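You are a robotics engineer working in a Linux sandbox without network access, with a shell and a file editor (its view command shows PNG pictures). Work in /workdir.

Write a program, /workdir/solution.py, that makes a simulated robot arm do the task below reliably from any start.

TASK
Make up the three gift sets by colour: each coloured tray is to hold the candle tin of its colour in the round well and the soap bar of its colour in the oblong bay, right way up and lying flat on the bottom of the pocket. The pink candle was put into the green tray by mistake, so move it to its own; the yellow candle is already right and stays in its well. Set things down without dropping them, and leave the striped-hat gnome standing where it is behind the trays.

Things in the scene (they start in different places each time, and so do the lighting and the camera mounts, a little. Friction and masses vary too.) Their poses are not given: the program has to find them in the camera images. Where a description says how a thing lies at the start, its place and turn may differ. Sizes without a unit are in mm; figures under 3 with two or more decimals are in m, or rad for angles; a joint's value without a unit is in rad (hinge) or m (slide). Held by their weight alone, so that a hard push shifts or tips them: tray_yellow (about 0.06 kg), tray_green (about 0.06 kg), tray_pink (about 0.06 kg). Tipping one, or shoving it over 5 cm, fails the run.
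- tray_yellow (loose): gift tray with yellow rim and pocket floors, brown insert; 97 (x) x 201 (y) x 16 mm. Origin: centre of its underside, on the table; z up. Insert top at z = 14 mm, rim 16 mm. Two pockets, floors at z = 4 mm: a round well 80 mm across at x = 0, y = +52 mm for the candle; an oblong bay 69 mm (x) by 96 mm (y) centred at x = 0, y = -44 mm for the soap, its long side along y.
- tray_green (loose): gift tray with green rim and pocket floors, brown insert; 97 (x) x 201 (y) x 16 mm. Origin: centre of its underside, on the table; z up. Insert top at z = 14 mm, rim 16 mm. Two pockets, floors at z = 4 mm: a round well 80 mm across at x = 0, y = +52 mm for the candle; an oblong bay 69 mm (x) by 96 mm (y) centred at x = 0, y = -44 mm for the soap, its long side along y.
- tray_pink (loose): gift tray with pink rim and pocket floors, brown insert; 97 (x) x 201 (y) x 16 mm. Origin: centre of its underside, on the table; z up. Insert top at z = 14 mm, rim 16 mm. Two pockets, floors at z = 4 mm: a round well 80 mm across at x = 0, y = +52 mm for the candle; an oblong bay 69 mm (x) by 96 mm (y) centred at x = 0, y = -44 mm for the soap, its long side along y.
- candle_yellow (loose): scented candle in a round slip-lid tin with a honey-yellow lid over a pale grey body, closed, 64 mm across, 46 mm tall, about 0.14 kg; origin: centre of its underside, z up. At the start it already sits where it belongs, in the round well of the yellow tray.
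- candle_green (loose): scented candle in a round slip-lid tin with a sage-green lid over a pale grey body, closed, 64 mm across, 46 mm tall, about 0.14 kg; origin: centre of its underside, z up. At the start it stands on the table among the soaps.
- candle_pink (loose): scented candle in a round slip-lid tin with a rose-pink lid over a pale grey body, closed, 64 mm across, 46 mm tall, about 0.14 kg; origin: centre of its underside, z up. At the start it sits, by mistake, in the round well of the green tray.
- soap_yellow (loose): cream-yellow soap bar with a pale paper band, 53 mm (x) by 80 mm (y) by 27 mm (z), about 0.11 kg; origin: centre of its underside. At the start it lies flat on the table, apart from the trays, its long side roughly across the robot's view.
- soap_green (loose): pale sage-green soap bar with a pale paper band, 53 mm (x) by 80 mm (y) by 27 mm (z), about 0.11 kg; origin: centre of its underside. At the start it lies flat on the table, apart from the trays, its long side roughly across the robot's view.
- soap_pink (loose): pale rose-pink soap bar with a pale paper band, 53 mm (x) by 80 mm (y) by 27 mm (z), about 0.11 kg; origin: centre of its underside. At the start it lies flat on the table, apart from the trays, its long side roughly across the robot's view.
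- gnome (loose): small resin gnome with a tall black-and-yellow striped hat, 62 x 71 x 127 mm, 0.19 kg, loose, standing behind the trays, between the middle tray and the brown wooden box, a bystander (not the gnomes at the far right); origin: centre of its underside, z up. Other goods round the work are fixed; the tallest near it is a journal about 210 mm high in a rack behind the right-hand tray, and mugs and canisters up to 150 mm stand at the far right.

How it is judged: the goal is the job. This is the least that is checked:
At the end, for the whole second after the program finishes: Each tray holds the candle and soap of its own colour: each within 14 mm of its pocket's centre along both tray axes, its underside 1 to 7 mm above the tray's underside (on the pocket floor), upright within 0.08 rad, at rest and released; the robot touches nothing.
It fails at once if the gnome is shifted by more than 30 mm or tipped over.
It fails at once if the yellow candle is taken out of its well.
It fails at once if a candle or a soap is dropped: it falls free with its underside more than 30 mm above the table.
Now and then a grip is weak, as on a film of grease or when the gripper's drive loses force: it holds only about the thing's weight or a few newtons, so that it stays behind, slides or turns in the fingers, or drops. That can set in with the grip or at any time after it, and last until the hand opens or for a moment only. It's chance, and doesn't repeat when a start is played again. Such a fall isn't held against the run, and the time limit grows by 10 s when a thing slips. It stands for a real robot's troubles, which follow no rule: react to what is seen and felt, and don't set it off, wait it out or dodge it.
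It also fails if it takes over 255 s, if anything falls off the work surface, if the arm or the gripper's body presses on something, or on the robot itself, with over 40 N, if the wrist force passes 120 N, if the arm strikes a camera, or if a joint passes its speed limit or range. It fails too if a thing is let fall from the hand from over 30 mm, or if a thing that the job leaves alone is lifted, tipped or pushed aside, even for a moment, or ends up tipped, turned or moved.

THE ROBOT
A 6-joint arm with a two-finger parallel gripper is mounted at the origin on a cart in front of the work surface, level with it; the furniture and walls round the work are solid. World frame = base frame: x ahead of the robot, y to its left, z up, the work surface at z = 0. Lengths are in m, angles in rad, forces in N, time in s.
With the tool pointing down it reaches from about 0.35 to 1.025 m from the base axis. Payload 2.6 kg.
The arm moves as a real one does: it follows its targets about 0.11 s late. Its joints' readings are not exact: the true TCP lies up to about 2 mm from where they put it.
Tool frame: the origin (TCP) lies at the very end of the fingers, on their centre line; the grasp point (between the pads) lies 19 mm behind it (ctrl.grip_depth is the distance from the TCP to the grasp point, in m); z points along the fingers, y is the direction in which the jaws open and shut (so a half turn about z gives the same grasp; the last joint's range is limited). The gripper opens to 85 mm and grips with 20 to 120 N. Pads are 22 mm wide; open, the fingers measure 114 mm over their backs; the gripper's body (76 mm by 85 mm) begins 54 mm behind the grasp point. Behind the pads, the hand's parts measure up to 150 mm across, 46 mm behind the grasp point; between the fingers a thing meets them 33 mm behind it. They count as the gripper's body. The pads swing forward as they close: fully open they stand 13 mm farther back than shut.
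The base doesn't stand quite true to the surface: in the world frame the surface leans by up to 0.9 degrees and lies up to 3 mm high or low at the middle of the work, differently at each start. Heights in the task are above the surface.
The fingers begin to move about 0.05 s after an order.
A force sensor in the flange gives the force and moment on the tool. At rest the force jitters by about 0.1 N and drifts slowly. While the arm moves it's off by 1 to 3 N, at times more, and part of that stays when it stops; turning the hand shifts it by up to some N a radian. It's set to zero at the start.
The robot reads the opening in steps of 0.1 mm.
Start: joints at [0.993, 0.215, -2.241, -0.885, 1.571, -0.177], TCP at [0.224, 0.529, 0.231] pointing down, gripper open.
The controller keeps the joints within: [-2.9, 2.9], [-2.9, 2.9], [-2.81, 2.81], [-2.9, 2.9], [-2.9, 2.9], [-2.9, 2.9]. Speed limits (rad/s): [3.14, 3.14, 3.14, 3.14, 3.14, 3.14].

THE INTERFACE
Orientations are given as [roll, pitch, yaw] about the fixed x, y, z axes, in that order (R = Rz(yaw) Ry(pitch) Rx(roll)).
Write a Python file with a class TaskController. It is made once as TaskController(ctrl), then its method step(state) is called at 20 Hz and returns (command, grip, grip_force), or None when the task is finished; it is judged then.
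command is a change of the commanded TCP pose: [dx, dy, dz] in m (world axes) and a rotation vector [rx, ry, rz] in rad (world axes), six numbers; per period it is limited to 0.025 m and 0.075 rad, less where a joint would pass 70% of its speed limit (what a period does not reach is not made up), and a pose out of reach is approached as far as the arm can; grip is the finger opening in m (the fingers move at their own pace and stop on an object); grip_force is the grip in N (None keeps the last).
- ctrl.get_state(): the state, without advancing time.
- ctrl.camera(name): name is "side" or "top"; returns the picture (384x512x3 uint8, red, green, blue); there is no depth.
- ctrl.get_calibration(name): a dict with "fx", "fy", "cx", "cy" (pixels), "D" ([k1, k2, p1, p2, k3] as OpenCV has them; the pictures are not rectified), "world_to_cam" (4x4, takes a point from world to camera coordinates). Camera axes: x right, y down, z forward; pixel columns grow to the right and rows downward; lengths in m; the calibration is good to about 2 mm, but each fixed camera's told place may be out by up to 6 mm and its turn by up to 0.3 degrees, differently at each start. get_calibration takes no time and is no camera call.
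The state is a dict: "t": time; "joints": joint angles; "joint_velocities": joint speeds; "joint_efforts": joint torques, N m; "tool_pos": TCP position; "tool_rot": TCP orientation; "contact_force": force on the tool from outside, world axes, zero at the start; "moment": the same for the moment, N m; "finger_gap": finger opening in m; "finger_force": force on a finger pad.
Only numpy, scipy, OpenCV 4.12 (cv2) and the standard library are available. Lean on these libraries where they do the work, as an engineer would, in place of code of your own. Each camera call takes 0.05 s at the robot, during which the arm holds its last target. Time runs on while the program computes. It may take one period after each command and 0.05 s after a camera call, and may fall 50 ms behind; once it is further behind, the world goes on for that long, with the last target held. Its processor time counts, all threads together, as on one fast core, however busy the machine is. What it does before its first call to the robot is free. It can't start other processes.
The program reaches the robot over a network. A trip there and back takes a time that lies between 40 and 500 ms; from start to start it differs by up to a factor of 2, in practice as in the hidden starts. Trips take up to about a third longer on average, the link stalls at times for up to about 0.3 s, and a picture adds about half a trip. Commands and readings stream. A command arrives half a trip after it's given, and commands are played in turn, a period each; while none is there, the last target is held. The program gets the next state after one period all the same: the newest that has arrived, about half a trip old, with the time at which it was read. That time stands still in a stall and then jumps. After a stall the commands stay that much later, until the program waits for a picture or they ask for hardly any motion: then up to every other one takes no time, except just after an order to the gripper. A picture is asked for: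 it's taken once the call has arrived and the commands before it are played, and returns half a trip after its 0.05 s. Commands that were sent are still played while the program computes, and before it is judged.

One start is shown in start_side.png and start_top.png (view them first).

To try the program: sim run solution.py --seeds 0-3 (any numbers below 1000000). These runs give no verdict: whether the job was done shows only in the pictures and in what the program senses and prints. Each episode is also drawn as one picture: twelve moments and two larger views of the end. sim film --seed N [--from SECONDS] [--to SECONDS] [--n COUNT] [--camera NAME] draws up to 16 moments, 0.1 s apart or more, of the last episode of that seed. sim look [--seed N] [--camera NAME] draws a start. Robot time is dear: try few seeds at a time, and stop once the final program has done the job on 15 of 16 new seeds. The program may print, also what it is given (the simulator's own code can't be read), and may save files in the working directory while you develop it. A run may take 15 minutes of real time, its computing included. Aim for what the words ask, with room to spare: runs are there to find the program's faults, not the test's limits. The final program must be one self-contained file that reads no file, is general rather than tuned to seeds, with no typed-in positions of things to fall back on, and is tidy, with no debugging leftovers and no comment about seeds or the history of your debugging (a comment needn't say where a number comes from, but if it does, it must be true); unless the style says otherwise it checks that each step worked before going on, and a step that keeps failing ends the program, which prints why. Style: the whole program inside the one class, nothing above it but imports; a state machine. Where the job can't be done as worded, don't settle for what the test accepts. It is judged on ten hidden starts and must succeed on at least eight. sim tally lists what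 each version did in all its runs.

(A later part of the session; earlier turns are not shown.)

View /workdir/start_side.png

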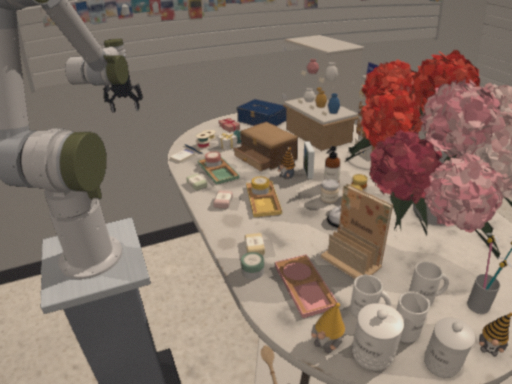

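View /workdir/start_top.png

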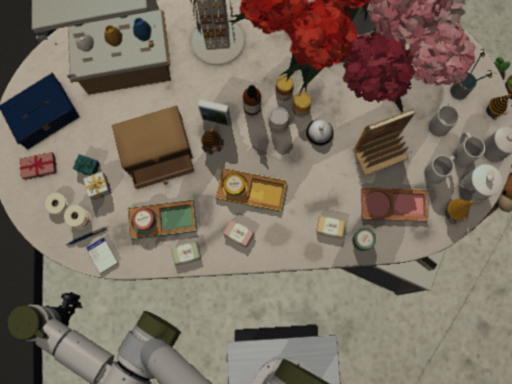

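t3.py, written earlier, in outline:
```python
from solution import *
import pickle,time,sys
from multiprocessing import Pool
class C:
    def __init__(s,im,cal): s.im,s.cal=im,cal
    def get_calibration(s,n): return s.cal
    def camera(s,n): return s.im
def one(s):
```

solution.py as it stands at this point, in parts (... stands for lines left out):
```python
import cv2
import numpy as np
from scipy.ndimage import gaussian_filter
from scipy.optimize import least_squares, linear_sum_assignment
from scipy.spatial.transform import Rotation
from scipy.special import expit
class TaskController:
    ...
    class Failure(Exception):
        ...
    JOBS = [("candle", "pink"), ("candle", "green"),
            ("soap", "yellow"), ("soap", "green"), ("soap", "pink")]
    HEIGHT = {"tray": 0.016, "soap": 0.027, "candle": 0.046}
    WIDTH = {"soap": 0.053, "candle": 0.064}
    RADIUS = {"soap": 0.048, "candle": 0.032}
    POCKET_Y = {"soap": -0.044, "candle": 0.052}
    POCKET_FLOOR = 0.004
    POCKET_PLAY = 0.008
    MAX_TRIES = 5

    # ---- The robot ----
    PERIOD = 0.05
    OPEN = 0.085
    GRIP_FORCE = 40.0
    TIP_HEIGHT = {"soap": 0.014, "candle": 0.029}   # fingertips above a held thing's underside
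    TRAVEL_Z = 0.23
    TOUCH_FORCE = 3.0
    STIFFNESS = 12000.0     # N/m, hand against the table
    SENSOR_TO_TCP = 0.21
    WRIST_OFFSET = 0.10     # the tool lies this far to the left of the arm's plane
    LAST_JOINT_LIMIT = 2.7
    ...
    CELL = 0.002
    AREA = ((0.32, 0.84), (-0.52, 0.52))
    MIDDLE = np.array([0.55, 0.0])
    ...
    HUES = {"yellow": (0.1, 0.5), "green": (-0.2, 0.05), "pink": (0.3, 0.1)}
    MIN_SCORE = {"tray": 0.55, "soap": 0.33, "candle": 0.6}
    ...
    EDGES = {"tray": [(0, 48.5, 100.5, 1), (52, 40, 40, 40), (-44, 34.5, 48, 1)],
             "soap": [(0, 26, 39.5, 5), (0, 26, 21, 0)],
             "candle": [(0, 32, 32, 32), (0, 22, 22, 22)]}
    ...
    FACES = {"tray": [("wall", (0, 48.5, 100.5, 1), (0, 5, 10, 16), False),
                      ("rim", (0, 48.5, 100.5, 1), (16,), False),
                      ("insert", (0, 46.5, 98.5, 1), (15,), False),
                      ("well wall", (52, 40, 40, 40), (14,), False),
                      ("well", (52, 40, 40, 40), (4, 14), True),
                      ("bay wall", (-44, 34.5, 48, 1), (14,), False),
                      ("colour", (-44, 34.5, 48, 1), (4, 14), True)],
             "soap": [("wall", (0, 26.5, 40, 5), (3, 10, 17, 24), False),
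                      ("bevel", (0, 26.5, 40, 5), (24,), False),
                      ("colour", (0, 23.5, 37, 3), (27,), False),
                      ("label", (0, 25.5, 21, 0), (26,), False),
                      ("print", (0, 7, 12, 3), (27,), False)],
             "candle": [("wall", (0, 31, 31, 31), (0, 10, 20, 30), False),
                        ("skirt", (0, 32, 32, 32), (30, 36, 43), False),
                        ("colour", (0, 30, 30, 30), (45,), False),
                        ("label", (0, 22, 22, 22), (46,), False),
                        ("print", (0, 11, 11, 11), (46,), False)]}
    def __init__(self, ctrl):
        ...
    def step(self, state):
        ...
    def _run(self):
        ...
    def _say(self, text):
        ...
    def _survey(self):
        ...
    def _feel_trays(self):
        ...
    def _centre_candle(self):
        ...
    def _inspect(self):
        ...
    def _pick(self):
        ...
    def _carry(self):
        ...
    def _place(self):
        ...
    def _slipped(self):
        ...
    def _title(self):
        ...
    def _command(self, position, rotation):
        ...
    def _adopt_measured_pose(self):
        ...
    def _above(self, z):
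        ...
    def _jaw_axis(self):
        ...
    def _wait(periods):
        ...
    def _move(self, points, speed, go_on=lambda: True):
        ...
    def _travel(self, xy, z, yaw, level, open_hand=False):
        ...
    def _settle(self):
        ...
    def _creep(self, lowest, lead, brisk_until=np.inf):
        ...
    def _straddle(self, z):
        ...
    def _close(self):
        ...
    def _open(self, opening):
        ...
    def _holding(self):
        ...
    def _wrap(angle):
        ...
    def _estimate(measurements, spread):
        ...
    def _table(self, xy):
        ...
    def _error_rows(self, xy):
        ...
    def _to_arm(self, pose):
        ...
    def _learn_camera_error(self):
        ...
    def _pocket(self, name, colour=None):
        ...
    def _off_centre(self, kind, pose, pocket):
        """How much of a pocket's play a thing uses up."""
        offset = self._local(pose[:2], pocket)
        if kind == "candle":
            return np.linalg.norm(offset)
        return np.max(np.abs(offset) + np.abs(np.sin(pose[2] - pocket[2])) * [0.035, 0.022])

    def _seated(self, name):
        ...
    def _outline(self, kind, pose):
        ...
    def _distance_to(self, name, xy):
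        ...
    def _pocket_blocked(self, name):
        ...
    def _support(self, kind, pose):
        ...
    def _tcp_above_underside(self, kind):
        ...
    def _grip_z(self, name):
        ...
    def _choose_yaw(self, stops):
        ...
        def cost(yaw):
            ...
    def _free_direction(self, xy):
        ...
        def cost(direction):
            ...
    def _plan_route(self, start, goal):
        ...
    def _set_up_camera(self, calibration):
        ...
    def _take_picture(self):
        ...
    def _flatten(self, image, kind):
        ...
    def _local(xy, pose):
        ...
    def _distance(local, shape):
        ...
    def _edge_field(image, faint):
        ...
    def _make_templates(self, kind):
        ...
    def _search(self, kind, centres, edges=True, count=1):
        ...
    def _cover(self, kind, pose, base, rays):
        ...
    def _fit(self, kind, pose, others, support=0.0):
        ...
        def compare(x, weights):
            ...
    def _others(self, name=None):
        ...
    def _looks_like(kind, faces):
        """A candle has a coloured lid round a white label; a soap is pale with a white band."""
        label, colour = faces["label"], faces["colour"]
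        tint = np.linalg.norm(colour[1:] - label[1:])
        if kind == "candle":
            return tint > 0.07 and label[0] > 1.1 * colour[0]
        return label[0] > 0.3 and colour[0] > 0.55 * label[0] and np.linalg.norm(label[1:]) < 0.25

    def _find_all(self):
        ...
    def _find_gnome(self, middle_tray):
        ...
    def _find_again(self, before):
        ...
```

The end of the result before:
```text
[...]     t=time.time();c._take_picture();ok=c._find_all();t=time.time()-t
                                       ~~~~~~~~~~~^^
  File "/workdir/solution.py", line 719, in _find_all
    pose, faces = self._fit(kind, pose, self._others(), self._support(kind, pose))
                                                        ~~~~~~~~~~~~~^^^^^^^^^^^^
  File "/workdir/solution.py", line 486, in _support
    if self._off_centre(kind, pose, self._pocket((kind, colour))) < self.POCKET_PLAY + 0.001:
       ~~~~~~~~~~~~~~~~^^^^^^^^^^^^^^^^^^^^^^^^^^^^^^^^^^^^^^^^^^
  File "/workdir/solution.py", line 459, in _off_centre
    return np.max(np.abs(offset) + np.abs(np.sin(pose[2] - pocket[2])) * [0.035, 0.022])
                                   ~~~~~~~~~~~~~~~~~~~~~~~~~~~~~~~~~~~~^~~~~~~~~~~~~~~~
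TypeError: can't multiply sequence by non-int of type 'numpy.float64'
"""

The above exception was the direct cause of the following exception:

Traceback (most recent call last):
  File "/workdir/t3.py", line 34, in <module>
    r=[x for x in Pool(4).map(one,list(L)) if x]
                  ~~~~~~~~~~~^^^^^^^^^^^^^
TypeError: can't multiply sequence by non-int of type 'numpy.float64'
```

```bash
cd /workdir; sed -i 's/np.abs(np.sin(pose\[2\] - pocket\[2\])) \* \[0.035, 0.022\]/abs(np.sin(pose[2] - pocket[2])) * np.array([0.035, 0.022])/' solution.py; export OMP_NUM_THREADS=1 OPENBLAS_NUM_THREADS=1; python3 t3.py | sort -n
```

```text
0 0.3 1.8 [0.77 0.7  0.68 0.38 0.34] [5.97 4.8 ] room 38 [0.75 0.15] 0.140
1 0.4 1.7 [0.78 0.76 0.69 0.35] [1.8  3.09] room 61 [0.72 0.17] 0.160
2 0.3 1.7 [0.79 0.74 0.72] [2.41 2.77] room 52 [0.72 0.15] 0.136
3 0.3 1.8 [0.75 0.7  0.67 0.35] [2.06 4.  ] room 49 [0.75 0.14] 0.134
4 0.3 1.8 [0.75 0.71 0.7  0.35 0.35] [4.47 3.77] room 26 [0.72 0.17] 0.131
5 0.3 1.7 [0.79 0.76 0.74 0.4  0.36 0.35] [0.49 3.87] room 31 [0.7  0.13] 0.137
6 0.3 1.8 [0.73 0.64 0.62] [3.38 5.26] room 56 [0.73 0.18] 0.151
7 0.4 1.9 [0.8  0.72 0.71] [3.55 4.12] room 37 [0.75 0.17] 0.146
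8 0.4 2.0 [0.77 0.76 0.76 0.38 0.34 0.33] [2.13 2.91] room 60 [0.68 0.15] 0.152
9 0.4 1.6 [0.76 0.72 0.71] [2.9  4.43] room 62 [0.71 0.18] 0.142
10 0.4 1.5 [0.78 0.74 0.68 0.34] [3.61 3.36] room 55 [0.73 0.17] 0.170
11 0.2 1.5 [0.73 0.72 0.67] [4.24 0.98] room 50 [0.71 0.18] 0.166
12 0.3 1.6 [0.76 0.73 0.7  0.35] [3.88 4.54] room 21 [0.7  0.18] 0.197
13 0.2 1.2 [0.78 0.73 0.67] [3.66 4.37] room 31 [0.74 0.17] 0.199
14 0.4 1.7 [0.77 0.74 0.72] [5.53 2.06] room 51 [0.72 0.15] 0.138
15 0.4 1.8 [0.72 0.71 0.65 0.34 0.33] [3.17 4.36] room 30 [0.69 0.13] 0.101
16 0.4 1.9 [0.77 0.73 0.7  0.34] [2.26 2.07] room 42 [0.73 0.18] 0.134
17 0.4 1.9 [0.77 0.72 0.71] [5.9  1.17] room 53 [0.75 0.16] 0.212
18 0.3 1.8 [0.76 0.74 0.69] [2.68 3.06] room 33 [0.72 0.17] 0.153
19 0.3 1.7 [0.79 0.75 0.73] [2.53 3.02] room 31 [0.74 0.14] 0.125
20 0.3 1.5 [0.76 0.69 0.65] [6.38 1.28] room 49 [0.71 0.17] 0.146
21 0.4 1.7 [0.79 0.72 0.71] [2.58 0.94] room 64 [0.77 0.16] 0.155
22 0.3 1.9 [0.77 0.75 0.72 0.35] [3.37 4.35] room 44 [0.73 0.15] 0.143
23 0.3 1.9 [0.77 0.74 0.69] [1.96 1.27] room 34 [0.73 0.15] 0.138
24 0.4 1.4 [0.62 0.52 0.48 0.4 ] [0.52 1.92] room 32 [0.75 0.17] 0.163
25 0.2 1.7 [0.8  0.78 0.64] [4.54 4.14] room 18 [0.72 0.13] 0.138
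26 0.3 1.3 [0.79 0.75 0.74] [1.82 3.81] room 32 [0.68 0.14] 0.142
27 0.2 1.1 [0.8  0.75 0.73 0.35] [3.69 5.63] room 35 [0.74 0.17] 0.161
28 0.2 1.1 [0.76 0.72 0.69] [6. 1.] room 40 [0.73 0.17] 0.156
29 FAIL [array([0.91, 0.89, 0.87], dtype=float32), array([0.93, 0.89, 0.88], dtype=float32)]
30 0.3 1.2 [0.75 0.69 0.65 0.35 0.34] [3.34 4.7 ] room 52 [0.7  0.14] 0.136
31 0.2 1.2 [0.79 0.72 0.72] [2.42 1.9 ] room 61 [0.76 0.17] 0.176
32 0.3 1.4 [0.7  0.57 0.51 0.37] [4.55 6.32] room 29 [0.69 0.17] 0.127
33 0.2 1.5 [0.72 0.67 0.57 0.35] [3.33 3.84] room 39 [0.73 0.14] 0.152
34 0.3 1.4 [0.77 0.73 0.71] [3.21 2.79] room 44 [0.74 0.14] 0.131
35 0.2 1.1 [0.77 0.73 0.72 0.34] [1.74 2.65] room 60 [0.75 0.15] 0.135
36 0.2 1.3 [0.78 0.73 0.7  0.35 0.33 0.33] [3.61 3.73] room 19 [0.73 0.17] 0.129
37 0.4 1.3 [0.78 0.73 0.71 0.37 0.35] [4.29 1.46] room 45 [0.73 0.16] 0.156
38 0.3 1.4 [0.77 0.74 0.72] [1.57 0.98] room 42 [0.73 0.16] 0.177
39 0.2 1.6 [0.78 0.77 0.73 0.4  0.34] [4.17 3.87] room 34 [0.71 0.17] 0.118
40 0.4 1.7 [0.79 0.75 0.75] [3.47 1.06] room 63 [0.71 0.16] 0.172
41 0.3 1.5 [0.76 0.71 0.7 ] [5.39 3.67] room 41 [0.73 0.17] 0.157
42 0.3 1.9 [0.77 0.69 0.69] [4.31 3.45] room 56 [0.71 0.17] 0.133
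43 0.4 1.2 [0.8  0.75 0.74 0.38] [4.99 3.48] room 47 [0.69 0.15] 0.160
44 0.2 1.2 [0.74 0.7  0.7 ] [4.16 4.55] room 29 [0.75 0.16] 0.214
45 0.2 1.5 [0.74 0.7  0.63 0.34] [6.18 3.04] room 58 [0.71 0.13] 0.137
46 0.4 1.8 [0.8  0.77 0.71 0.34] [1.76 5.81] room 29 [0.72 0.16] 0.177
47 0.4 1.7 [0.77 0.73 0.72] [5.08 3.41] room 55 [0.71 0.14] 0.191
48 0.3 1.5 [0.77 0.73 0.71 0.34] [3.5  2.13] room 31 [0.75 0.13] 0.182
49 0.2 1.2 [0.8  0.77 0.77] [5.75 4.44] room 24 [0.75 0.13] 0.143
50 0.3 1.2 [0.74 0.72 0.67 0.34] [3.61 3.72] room 64 [0.74 0.15] 0.136
51 0.2 1.2 [0.8  0.76 0.73 0.36] [4.34 4.37] room 18 [0.73 0.18] 0.173
52 0.2 1.1 [0.76 0.72 0.69 0.44 0.41 0.4 ] [3.21 3.09] room 26 [0.75 0.17] 0.217
53 0.3 1.6 [0.76 0.7  0.68] [4.21 4.92] room 39 [0.73 0.17] 0.190
54 0.4 1.7 [0.77 0.72 0.69 0.36 0.34 0.34] [4.45 4.79] room 35 [0.72 0.14] 0.179
55 0.3 1.8 [0.79 0.74 0.71 0.33] [2.41 3.9 ] room 56 [0.74 0.17] 0.133
56 0.3 1.9 [0.77 0.72 0.64] [2.59 2.03] room 41 [0.75 0.17] 0.193
57 0.3 1.7 [0.78 0.75 0.74] [1.51 4.31] room 49 [0.73 0.16] 0.199
58 FAIL [array([0.89, 0.84, 0.84], dtype=float32), array([0.92, 0.9 , 0.86], dtype=float32)]
59 0.3 1.8 [0.76 0.73 0.7  0.38 0.34] [1.04 3.58] room 52 [0.76 0.18] 0.148
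60 0.4 1.8 [0.76 0.72 0.68] [5.29 1.18] room 35 [0.71 0.17] 0.180
61 0.3 1.6 [0.78 0.71 0.71 0.4  0.34] [4.61 3.55] room 42 [0.75 0.18] 0.220
62 0.3 1.7 [0.76 0.72 0.7  0.34] [3.65 1.45] room 34 [0.72 0.18] 0.139
63 0.3 1.6 [0.76 0.75 0.71 0.34] [3.1  3.86] room 18 [0.75 0.17] 0.173
64 0.4 1.9 [0.75 0.67 0.62 0.37 0.36] [2.27 4.47] room 52 [0.7  0.17] 0.162
65 0.4 1.8 [0.75 0.7  0.69] [1.57 5.19] room 55 [0.74 0.16] 0.193
66 0.4 1.5 [0.77 0.76 0.74 0.37 0.34 0.34] [1.52 0.95] room 35 [0.71 0.16] 0.154
67 0.3 1.6 [0.79 0.75 0.73 0.38] [3.08 4.67] room 8 [0.75 0.15] 0.149
68 0.3 1.6 [0.79 0.74 0.68] [1.49 4.09] room 48 [0.76 0.17] 0.166
69 0.3 1.9 [0.79 0.76 0.75] [4.96 3.6 ] room 68 [0.75 0.19] 0.161
70 0.4 1.6 [0.73 0.71 0.59 0.38 0.36 0.35] [4.87 1.58] room 50 [0.72 0.17] 0.121
71 0.4 1.8 [0.73 0.72 0.69] [4.13 2.54] room 36 [0.75 0.16] 0.144
72 0.3 1.8 [0.77 0.77 0.69 0.34] [1.82 3.53] room 33 [0.76 0.14] 0.186
73 0.4 1.8 [0.75 0.72 0.7  0.35 0.33] [0.71 4.6 ] room 39 [0.73 0.16] 0.157
74 0.4 1.9 [0.77 0.74 0.71 0.46] [4.   2.76] room 58 [0.75 0.19] 0.145
75 0.3 1.8 [0.78 0.74 0.72] [4.18 5.3 ] room 44 [0.68 0.15] 0.179
76 0.4 1.8 [0.79 0.74 0.69 0.34] [5.62 3.43] room 76 [0.75 0.16] 0.145
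77 0.3 1.4 [0.77 0.76 0.75 0.36] [6.3 4.2] room 50 [0.69 0.16] 0.165
78 0.3 1.7 [0.68 0.64 0.53 0.35] [2.82 1.75] room 43 [0.68 0.16] 0.145
79 FAIL [array([0.89, 0.87, 0.86], dtype=float32), array([0.91, 0.88, 0.87], dtype=float32)]
80 0.3 1.9 [0.81 0.75 0.74] [1.73 1.51] room 36 [0.71 0.17] 0.132
81 0.4 1.7 [0.75 0.7  0.7 ] [2.92 2.65] room 42 [0.73 0.17] 0.277
82 0.3 1.5 [0.7  0.68 0.62 0.37 0.35] [2.19 1.31] room 40 [0.69 0.16] 0.130
83 0.4 1.5 [0.76 0.7  0.67] [3.92 2.65] room 48 [0.75 0.18] 0.178
84 0.4 1.7 [0.79 0.73 0.73] [3.55 2.07] room 48 [0.74 0.16] 0.160
85 0.3 1.4 [0.77 0.74 0.7 ] [3.98 2.26] room 38 [0.75 0.18] 0.154
86 0.3 1.7 [0.71 0.65 0.61 0.39] [3.81 4.24] room 58 [0.75 0.16] 0.167
87 0.4 1.9 [0.75 0.73 0.68] [3.08 3.21] room 38 [0.71 0.14] 0.149
88 0.4 1.9 [0.73 0.71 0.68] [6.01 4.94] room 36 [0.73 0.15] 0.174
89 0.4 1.8 [0.79 0.76 0.76] [3.48 1.79] room 51 [0.67 0.15] 0.168
90 0.4 1.9 [0.73 0.66 0.56 0.34] [5.86 2.91] room 46 [0.74 0.17] 0.185
91 0.3 1.5 [0.78 0.76 0.73] [4.62 3.77] room 40 [0.67 0.16] 0.135
92 0.4 1.5 [0.79 0.74 0.73] [3.31 5.07] room 33 [0.76 0.17] 0.170
93 0.3 1.4 [0.77 0.72 0.69 0.38 0.33] [3.55 2.91] room 32 [0.71 0.13] 0.175
94 0.4 1.8 [0.78 0.77 0.73 0.38 0.35] [3.99 4.52] room 51 [0.72 0.15] 0.168
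95 0.3 1.9 [0.72 0.57 0.52] [1.68 5.68] room 61 [0.75 0.17] 0.158
96 0.4 1.9 [0.76 0.7  0.66 0.35] [2.16 5.92] room 16 [0.73 0.17] 0.119
97 0.4 1.9 [0.76 0.73 0.66 0.39] [1.93 4.83] room 28 [0.74 0.18] 0.146
98 0.4 1.8 [0.78 0.72 0.68 0.36] [3.08 1.83] room 35 [0.71 0.17] 0.149
99 0.4 1.8 [0.78 0.76 0.75] [1.91 2.07] room 30 [0.72 0.15] 0.169
100 0.3 1.3 [0.77 0.7  0.69] [2.51 4.78] room 37 [0.73 0.15] 0.147
```

```bash
cd /workdir; export OMP_NUM_THREADS=1 OPENBLAS_NUM_THREADS=1; cat > t4.py <<'E'
from t3 import *
o=TaskController._looks_like
def f(s):
    c=TaskController(C(*L[s]));r=[]
    def ll(k,fa):
        r.append((s,k,o(k,fa),fa['label'],fa['colour'],fa.get('bevel',fa.get('skirt'))));return True
    c._looks_like=ll;c._take_picture();c._find_all();return r
r=sum(Pool(4).map(f,list(L)),[])
for x in r:
    if not x[2]: print(x)
for k in('candle','soap'):
    la=np.array([x[3] for x in r if x[1]==k]);co=np.array([x[4] for x in r if x[1]==k])
    q=[0,1,5,50,95,100]
    print(k,'label',np.percentile(la[:,0],q),'ratio',np.percentile(co[:,0]/la[:,0],q),'tint',np.percentile(np.linalg.norm((co-la)[:,1:],axis=1),q),'lchroma',np.percentile(np.linalg.norm(la[:,1:],axis=1),q))
t=pickle.load(open('t3.pk','rb'))
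hard=[x[2] for x in t if x[0] in(6,15,24,32,33,52,64,67,70,74,78,82,86,90,95,96,97,25,20,45)]
cv2.imwrite('t.png',np.vstack([np.hstack(hard[i:i+4]) for i in range(0,20,4)]))
E
python3 t4.py
```

View /workdir/t.png

```text
(29, 'candle', np.False_, array([ 0.6 , -0.12, -0.06]), array([ 0.32, -0.15, -0.01]), array([ 0.18, -0.14, -0.01]))
(58, 'candle', np.False_, array([ 0.58, -0.09, -0.04]), array([ 0.33, -0.14, -0.01]), array([ 0.19, -0.08, -0.01]))
(67, 'soap', np.False_, array([ 0.57, -0.13, -0.22]), array([0.49, 0.04, 0.  ]), array([0.39, 0.16, 0.09]))
(79, 'candle', np.False_, array([ 0.58, -0.12, -0.06]), array([ 0.34, -0.14, -0.01]), array([ 0.18, -0.09, -0.01]))
candle label [0.38 0.51 0.52 0.57 0.67 0.73] ratio [0.5  0.52 0.54 0.64 0.74 0.79] tint [0.05 0.08 0.11 0.51 0.85 0.94] lchroma [0.01 0.01 0.02 0.15 0.23 0.3 ]
soap label [0.42 0.5  0.5  0.55 0.64 0.71] ratio [0.58 0.79 0.8  0.87 0.96 1.01] tint [0.03 0.06 0.11 0.23 0.37 0.42] lchroma [0.   0.   0.02 0.13 0.21 0.25]
```

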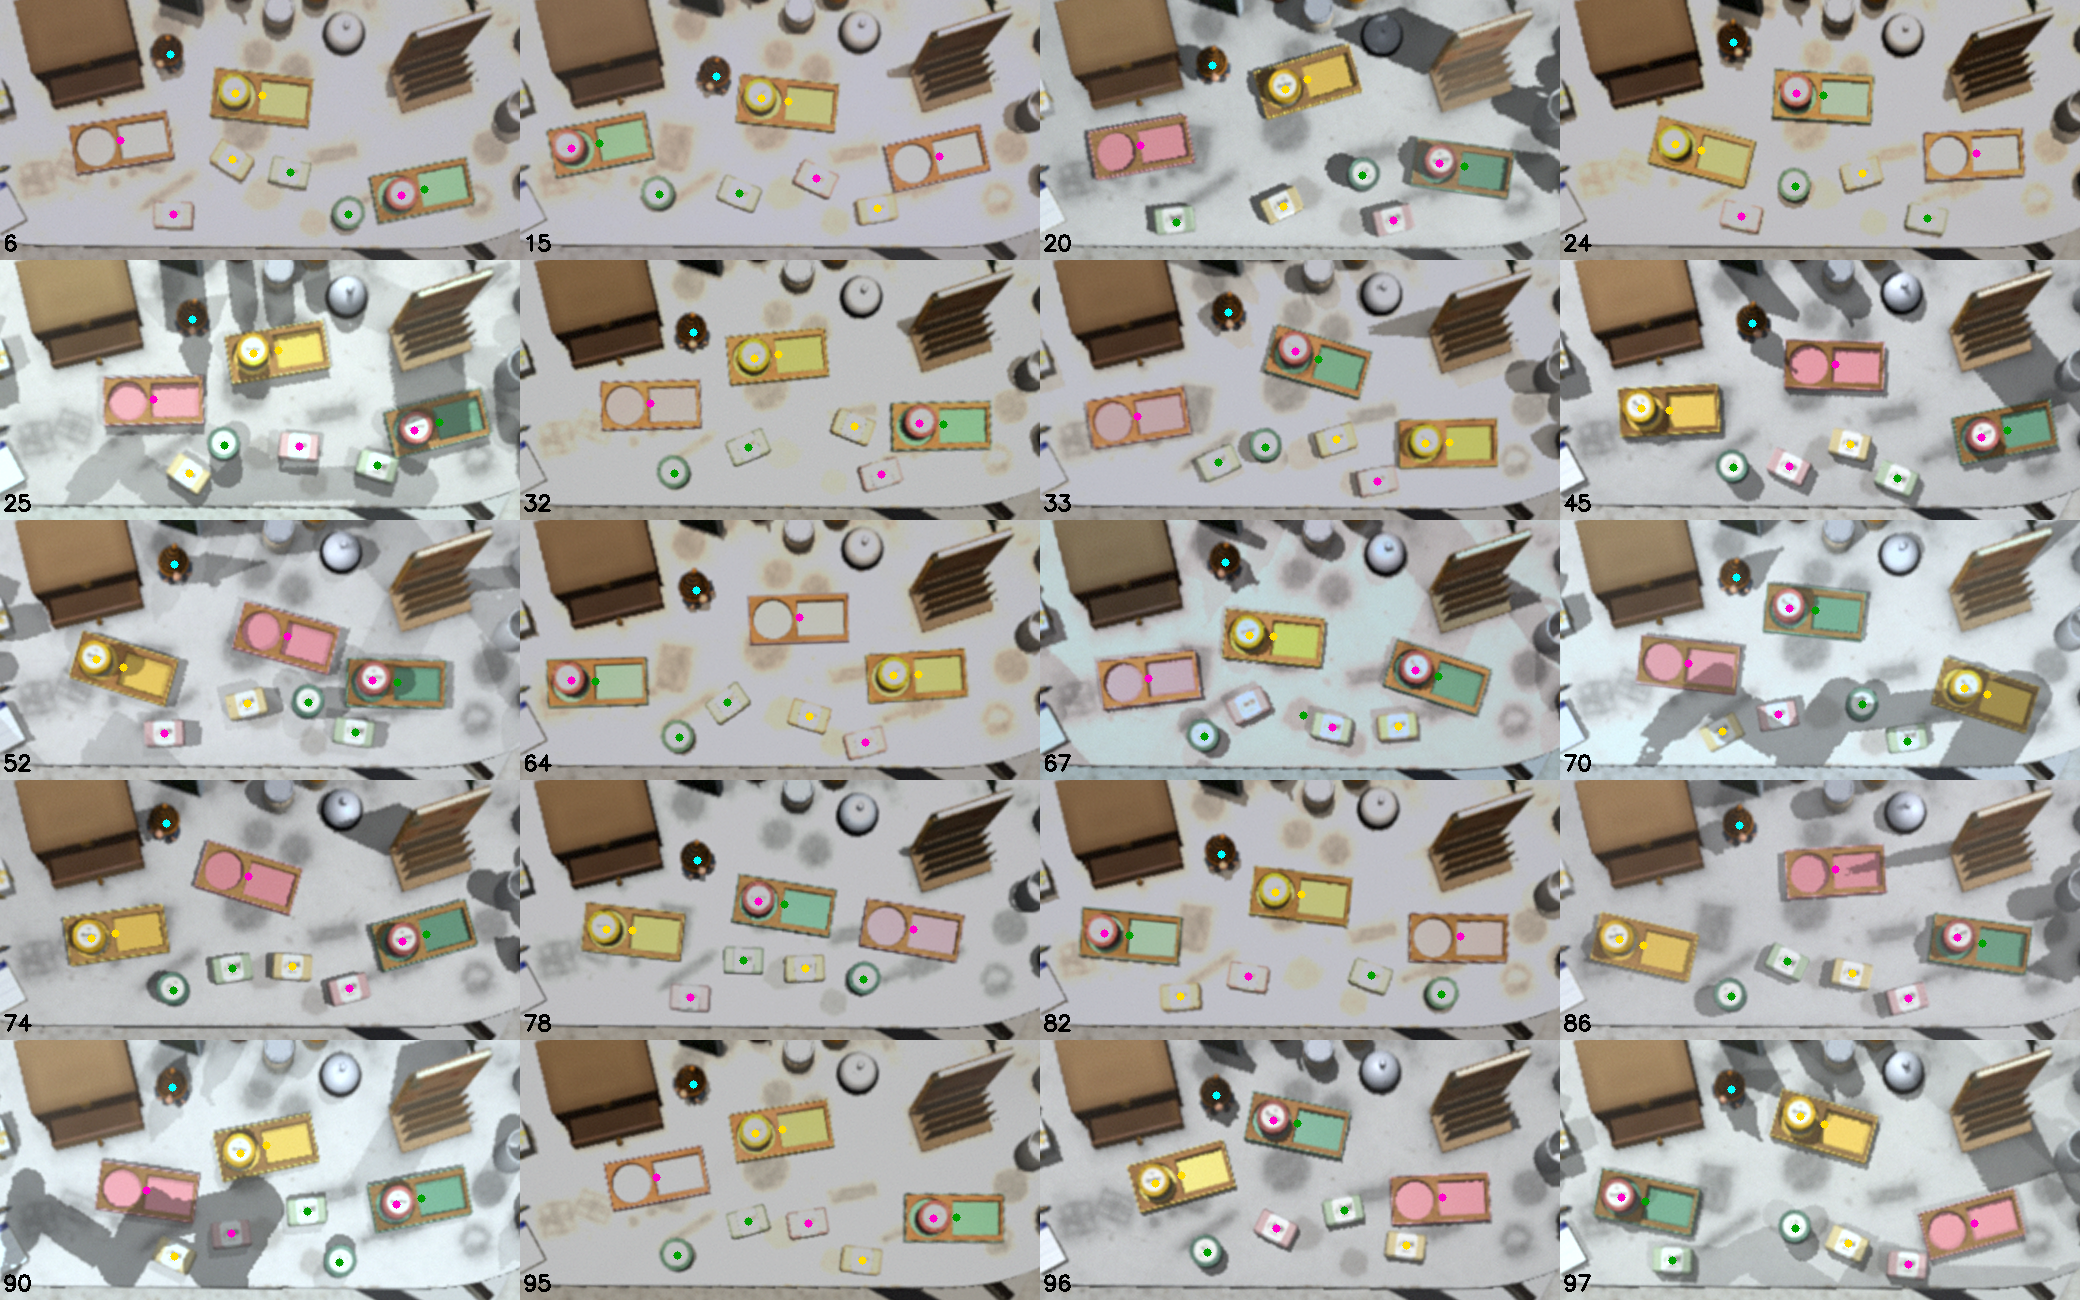

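```bash
cd /workdir; export OMP_NUM_THREADS=1 OPENBLAS_NUM_THREADS=1; python3 - <<'E'
s=open('solution.py').read()
s=s.replace('''        """A candle has a coloured lid round a white label; a soap is pale with a white band."""
        label, colour = faces["label"], faces["colour"]
        tint = np.linalg.norm(colour[1:] - label[1:])
        if kind == "candle":
            return tint > 0.07 and label[0] > 1.1 * colour[0]
        return label[0] > 0.3 and colour[0] > 0.55 * label[0] and np.linalg.norm(label[1:]) < 0.25
''','''        """Both have a white label; a candle's lid is clearly darker than that, a soap is pale."""
        label = faces["label"]
        low, high = (0.25, 0.9) if kind == "candle" else (0.4, 1.3)
        return (label[0] > 0.2 and np.linalg.norm(label[1:]) < 0.45
                and low < faces["colour"][0] / label[0] < high)
''').replace('"soap": 0.014, "candle": 0.029','"soap": 0.015, "candle": 0.029')
open('solution.py','w').write(s)
E
cat > t5.py <<'E'
from t3 import *
import solution,itertools
def f(s):
    c=TaskController(C(*L[s]));r=[]
    def lsa(M,maximize):
        v=sorted(M[range(3),p].sum() for p in itertools.permutations(range(3)));r.append(v[-1]-v[-2]);return linear_sum_assignment(M,maximize=True)
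    solution.linear_sum_assignment=lsa;c._take_picture();ok=c._find_all();P=c.poses
    return [s,ok,*r,*[c._off_centre('candle',P['candle',a],c._pocket(('candle',b)))*1e3 for a,b in(('yellow','yellow'),('pink','green'))],*c.gnome]
r=np.array(Pool(4).map(f,list(L)),float);np.set_printoptions(precision=3);print(r.min(0),r.max(0),r[np.argsort(r[:,4])[:6]],sep='\n')
E
python3 t5.py
cat > wrap.py <<'E'


import pickle as _pk, os as _os, time as _tm
class TaskController(TaskController):
    def __init__(s, ctrl):
        super().__init__(ctrl); s._log=[]; s._pics=[]; s._cal=ctrl.get_calibration('top'); s._tag=''
        s._id='%d'%(_tm.time()*1000%1e9)
        class W:
            def camera(_, n):
                im=ctrl.camera(n); s._pics.append(dict(t=s.state['t'],im=im,poses=dict(s.poses),job=s.job,released=s.released,plane=s.plane,err=s.camera_error)); return im
        s.ctrl=W()
    def step(s, st):
        try: r=super().step(st)
        except Exception:
            s._dump(); raise
        s._log.append((s._tag,st,None if s.position is None else s.position.copy(),s.opening))
        if r is None or len(s._log)%300==0: s._dump()
        if r is None: print('log',s._id)
        return r
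    def _dump(s): _pk.dump(dict(log=s._log,pics=s._pics,cal=s._cal,poses=s.poses),open('runs/%s.pk'%s._id,'wb'))
    def _creep(s,*a,**k):
        s._tag='creep'; h=yield from super()._creep(*a,**k); s._tag=''
        if h is not None: s._say('  touch %.1f above lowest, z=%.1f'%((h-a[0])*1e3,h*1e3))
        return h
    def _close(s):
        s._tag='close'; r=yield from super()._close(); s._tag=''
        s._say('  close %s gap %.1f f %.0f'%(r,s.state['finger_gap']*1e3,s.state['finger_force'])); return r
    def _learn_camera_error(s):
        e,ax=s.released; d=(s._to_arm(s.poses[s.job])-e); super()._learn_camera_error()
        s._say('  seen-released %s err %s plane %s'%((d*[1e3,1e3,57]).round(1),(s.camera_error*1e3).round(1),(s.plane*1e3).round(1)))
    def _find_again(s,b):
        P=dict(s.poses); t=_tm.process_time(); r=super()._find_again(b)
        s._say('  look %.2fs %s off %s traymove %s'%(_tm.process_time()-t,r,[round(float(s._off_centre(n[0],s.poses[n],s._pocket(n)))*1e3,1) for n in s.JOBS],[round(float(np.linalg.norm((s.poses[n]-P[n])[:2]))*1e3,1) for n in P if n[0]=='tray'])); return r
E
mkdir -p runs; cat > go.sh <<'E'
cat solution.py wrap.py > dbg.py; sim run dbg.py --seeds $1
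E
time sh go.sh 24-24
```

```text
[0.    1.    0.046 0.137 0.096 0.489 0.942 0.672 0.126]
[100.      1.      0.259   0.262   0.167   6.378   6.319   0.768   0.186]
[[90.     1.     0.23   0.235  0.096  5.86   2.906  0.744  0.174]
 [62.     1.     0.182  0.215  0.1    3.648  1.452  0.722  0.18 ]
 [98.     1.     0.135  0.198  0.1    3.076  1.832  0.71   0.168]
 [93.     1.     0.137  0.191  0.103  3.549  2.907  0.71   0.126]
 [71.     1.     0.194  0.175  0.103  4.13   2.543  0.75   0.156]
 [15.     1.     0.089  0.196  0.107  3.172  4.355  0.686  0.126]]
seed 24: ran (163.18 s, 4.62 s of it while the program computed)
  peaks (forces smoothed over 0.04 s; joint_speed as a share of its limit): {'wrist_N': 17.62, 'joint_speed': 0.64}
  printed:
    [ 10.9 s]   touch 18.3 above lowest, z=8.3
    [ 17.0 s]   touch 13.4 above lowest, z=6.1
    [ 23.6 s]   touch 11.3 above lowest, z=1.5
    [ 31.9 s]   close True gap 61.9 f 44
    [ 40.4 s]   close True gap 61.9 f 43
    [ 45.6 s]   look 1.21s None off [315.6, 190.9, 288.7, 237.6, 508.5] traymove [0.9, 0.5, 14.2]
    [ 45.6 s]   seen-released [-6.2  7.4  0. ] err [-6.2  7.3 -0.   0.1] plane [ 2.   5.6 12.3]
    [ 45.6 s] moving the pink candle, try 1
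    [ 54.4 s]   close True gap 62.1 f 44
    [ 62.1 s]   touch 11.4 above lowest, z=33.1
    [ 62.1 s] the pink candle came to rest 8 mm early
    [ 67.5 s]   look 0.97s None off [0.8, 191.0, 288.7, 237.4, 508.4] traymove [0.0, 0.1, 0.2]
    [ 67.5 s]   seen-released [ 0.2 -0.6  0. ] err [-6.2  7.3 -0.   0.1] plane [ 2.   5.6 12.3]
    [ 67.5 s] moving the green candle, try 1
    [ 76.3 s]   close True gap 62.0 f 44
    [ 85.2 s]   touch 5.1 above lowest, z=31.0
    [ 90.0 s]   look 1.04s None off [0.8, 0.9, 288.7, 237.6, 508.4] traymove [0.0, 0.1, 0.0]
    [ 90.0 s]   seen-released [0.3 0.7 0. ] err [-6.   7.3 -0.   0.3] plane [ 2.   5.6 12.3]
    [ 90.0 s] moving the yellow soap, try 1
    [ 99.3 s]   close True gap 51.4 f 45
    [108.2 s]   touch 4.5 above lowest, z=20.0
    [112.4 s]   look 1.01s None off [0.8, 0.9, 0.9, 237.6, 508.4] traymove [0.1, 0.0, 0.0]
    [112.4 s]   seen-released [ 0.6 -0.7 -0.2] err [-6.   7.3 -0.2  0.3] plane [ 2.   5.6 12.3]
    [112.4 s] moving the green soap, try 1
    [122.0 s]   close True gap 51.4 f 46
    [130.8 s]   touch 5.0 above lowest, z=18.2
    [136.0 s]   look 1.13s None off [0.8, 0.9, 0.8, 0.6, 508.4] traymove [0.0, 0.0, 0.0]
    [136.0 s]   seen-released [-0.4  0.5 -0.4] err [-6.   7.3 -0.3  0.2] plane [ 2.   5.6 12.3]
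    [136.0 s] moving the pink soap, try 1
    [144.5 s]   close True gap 51.4 f 45
    [154.8 s]   touch 4.7 above lowest, z=13.7
    [160.5 s]   look 0.93s None off [0.8, 0.9, 0.8, 0.8, 1.2] traymove [0.0, 0.0, 0.0]
    [160.5 s]   seen-released [ 0.9  1.1 -0.2] err [-5.9  7.3  0.2  0.1] plane [ 2.   5.6 12.3]
    [160.5 s] all three gift sets are made up
    log 216340241
seed 24 drawn, picture: /workdir/pics/film_3_24.png
1 run

real	5m51.912s
user	0m0.054s
sys	0m0.019s
```

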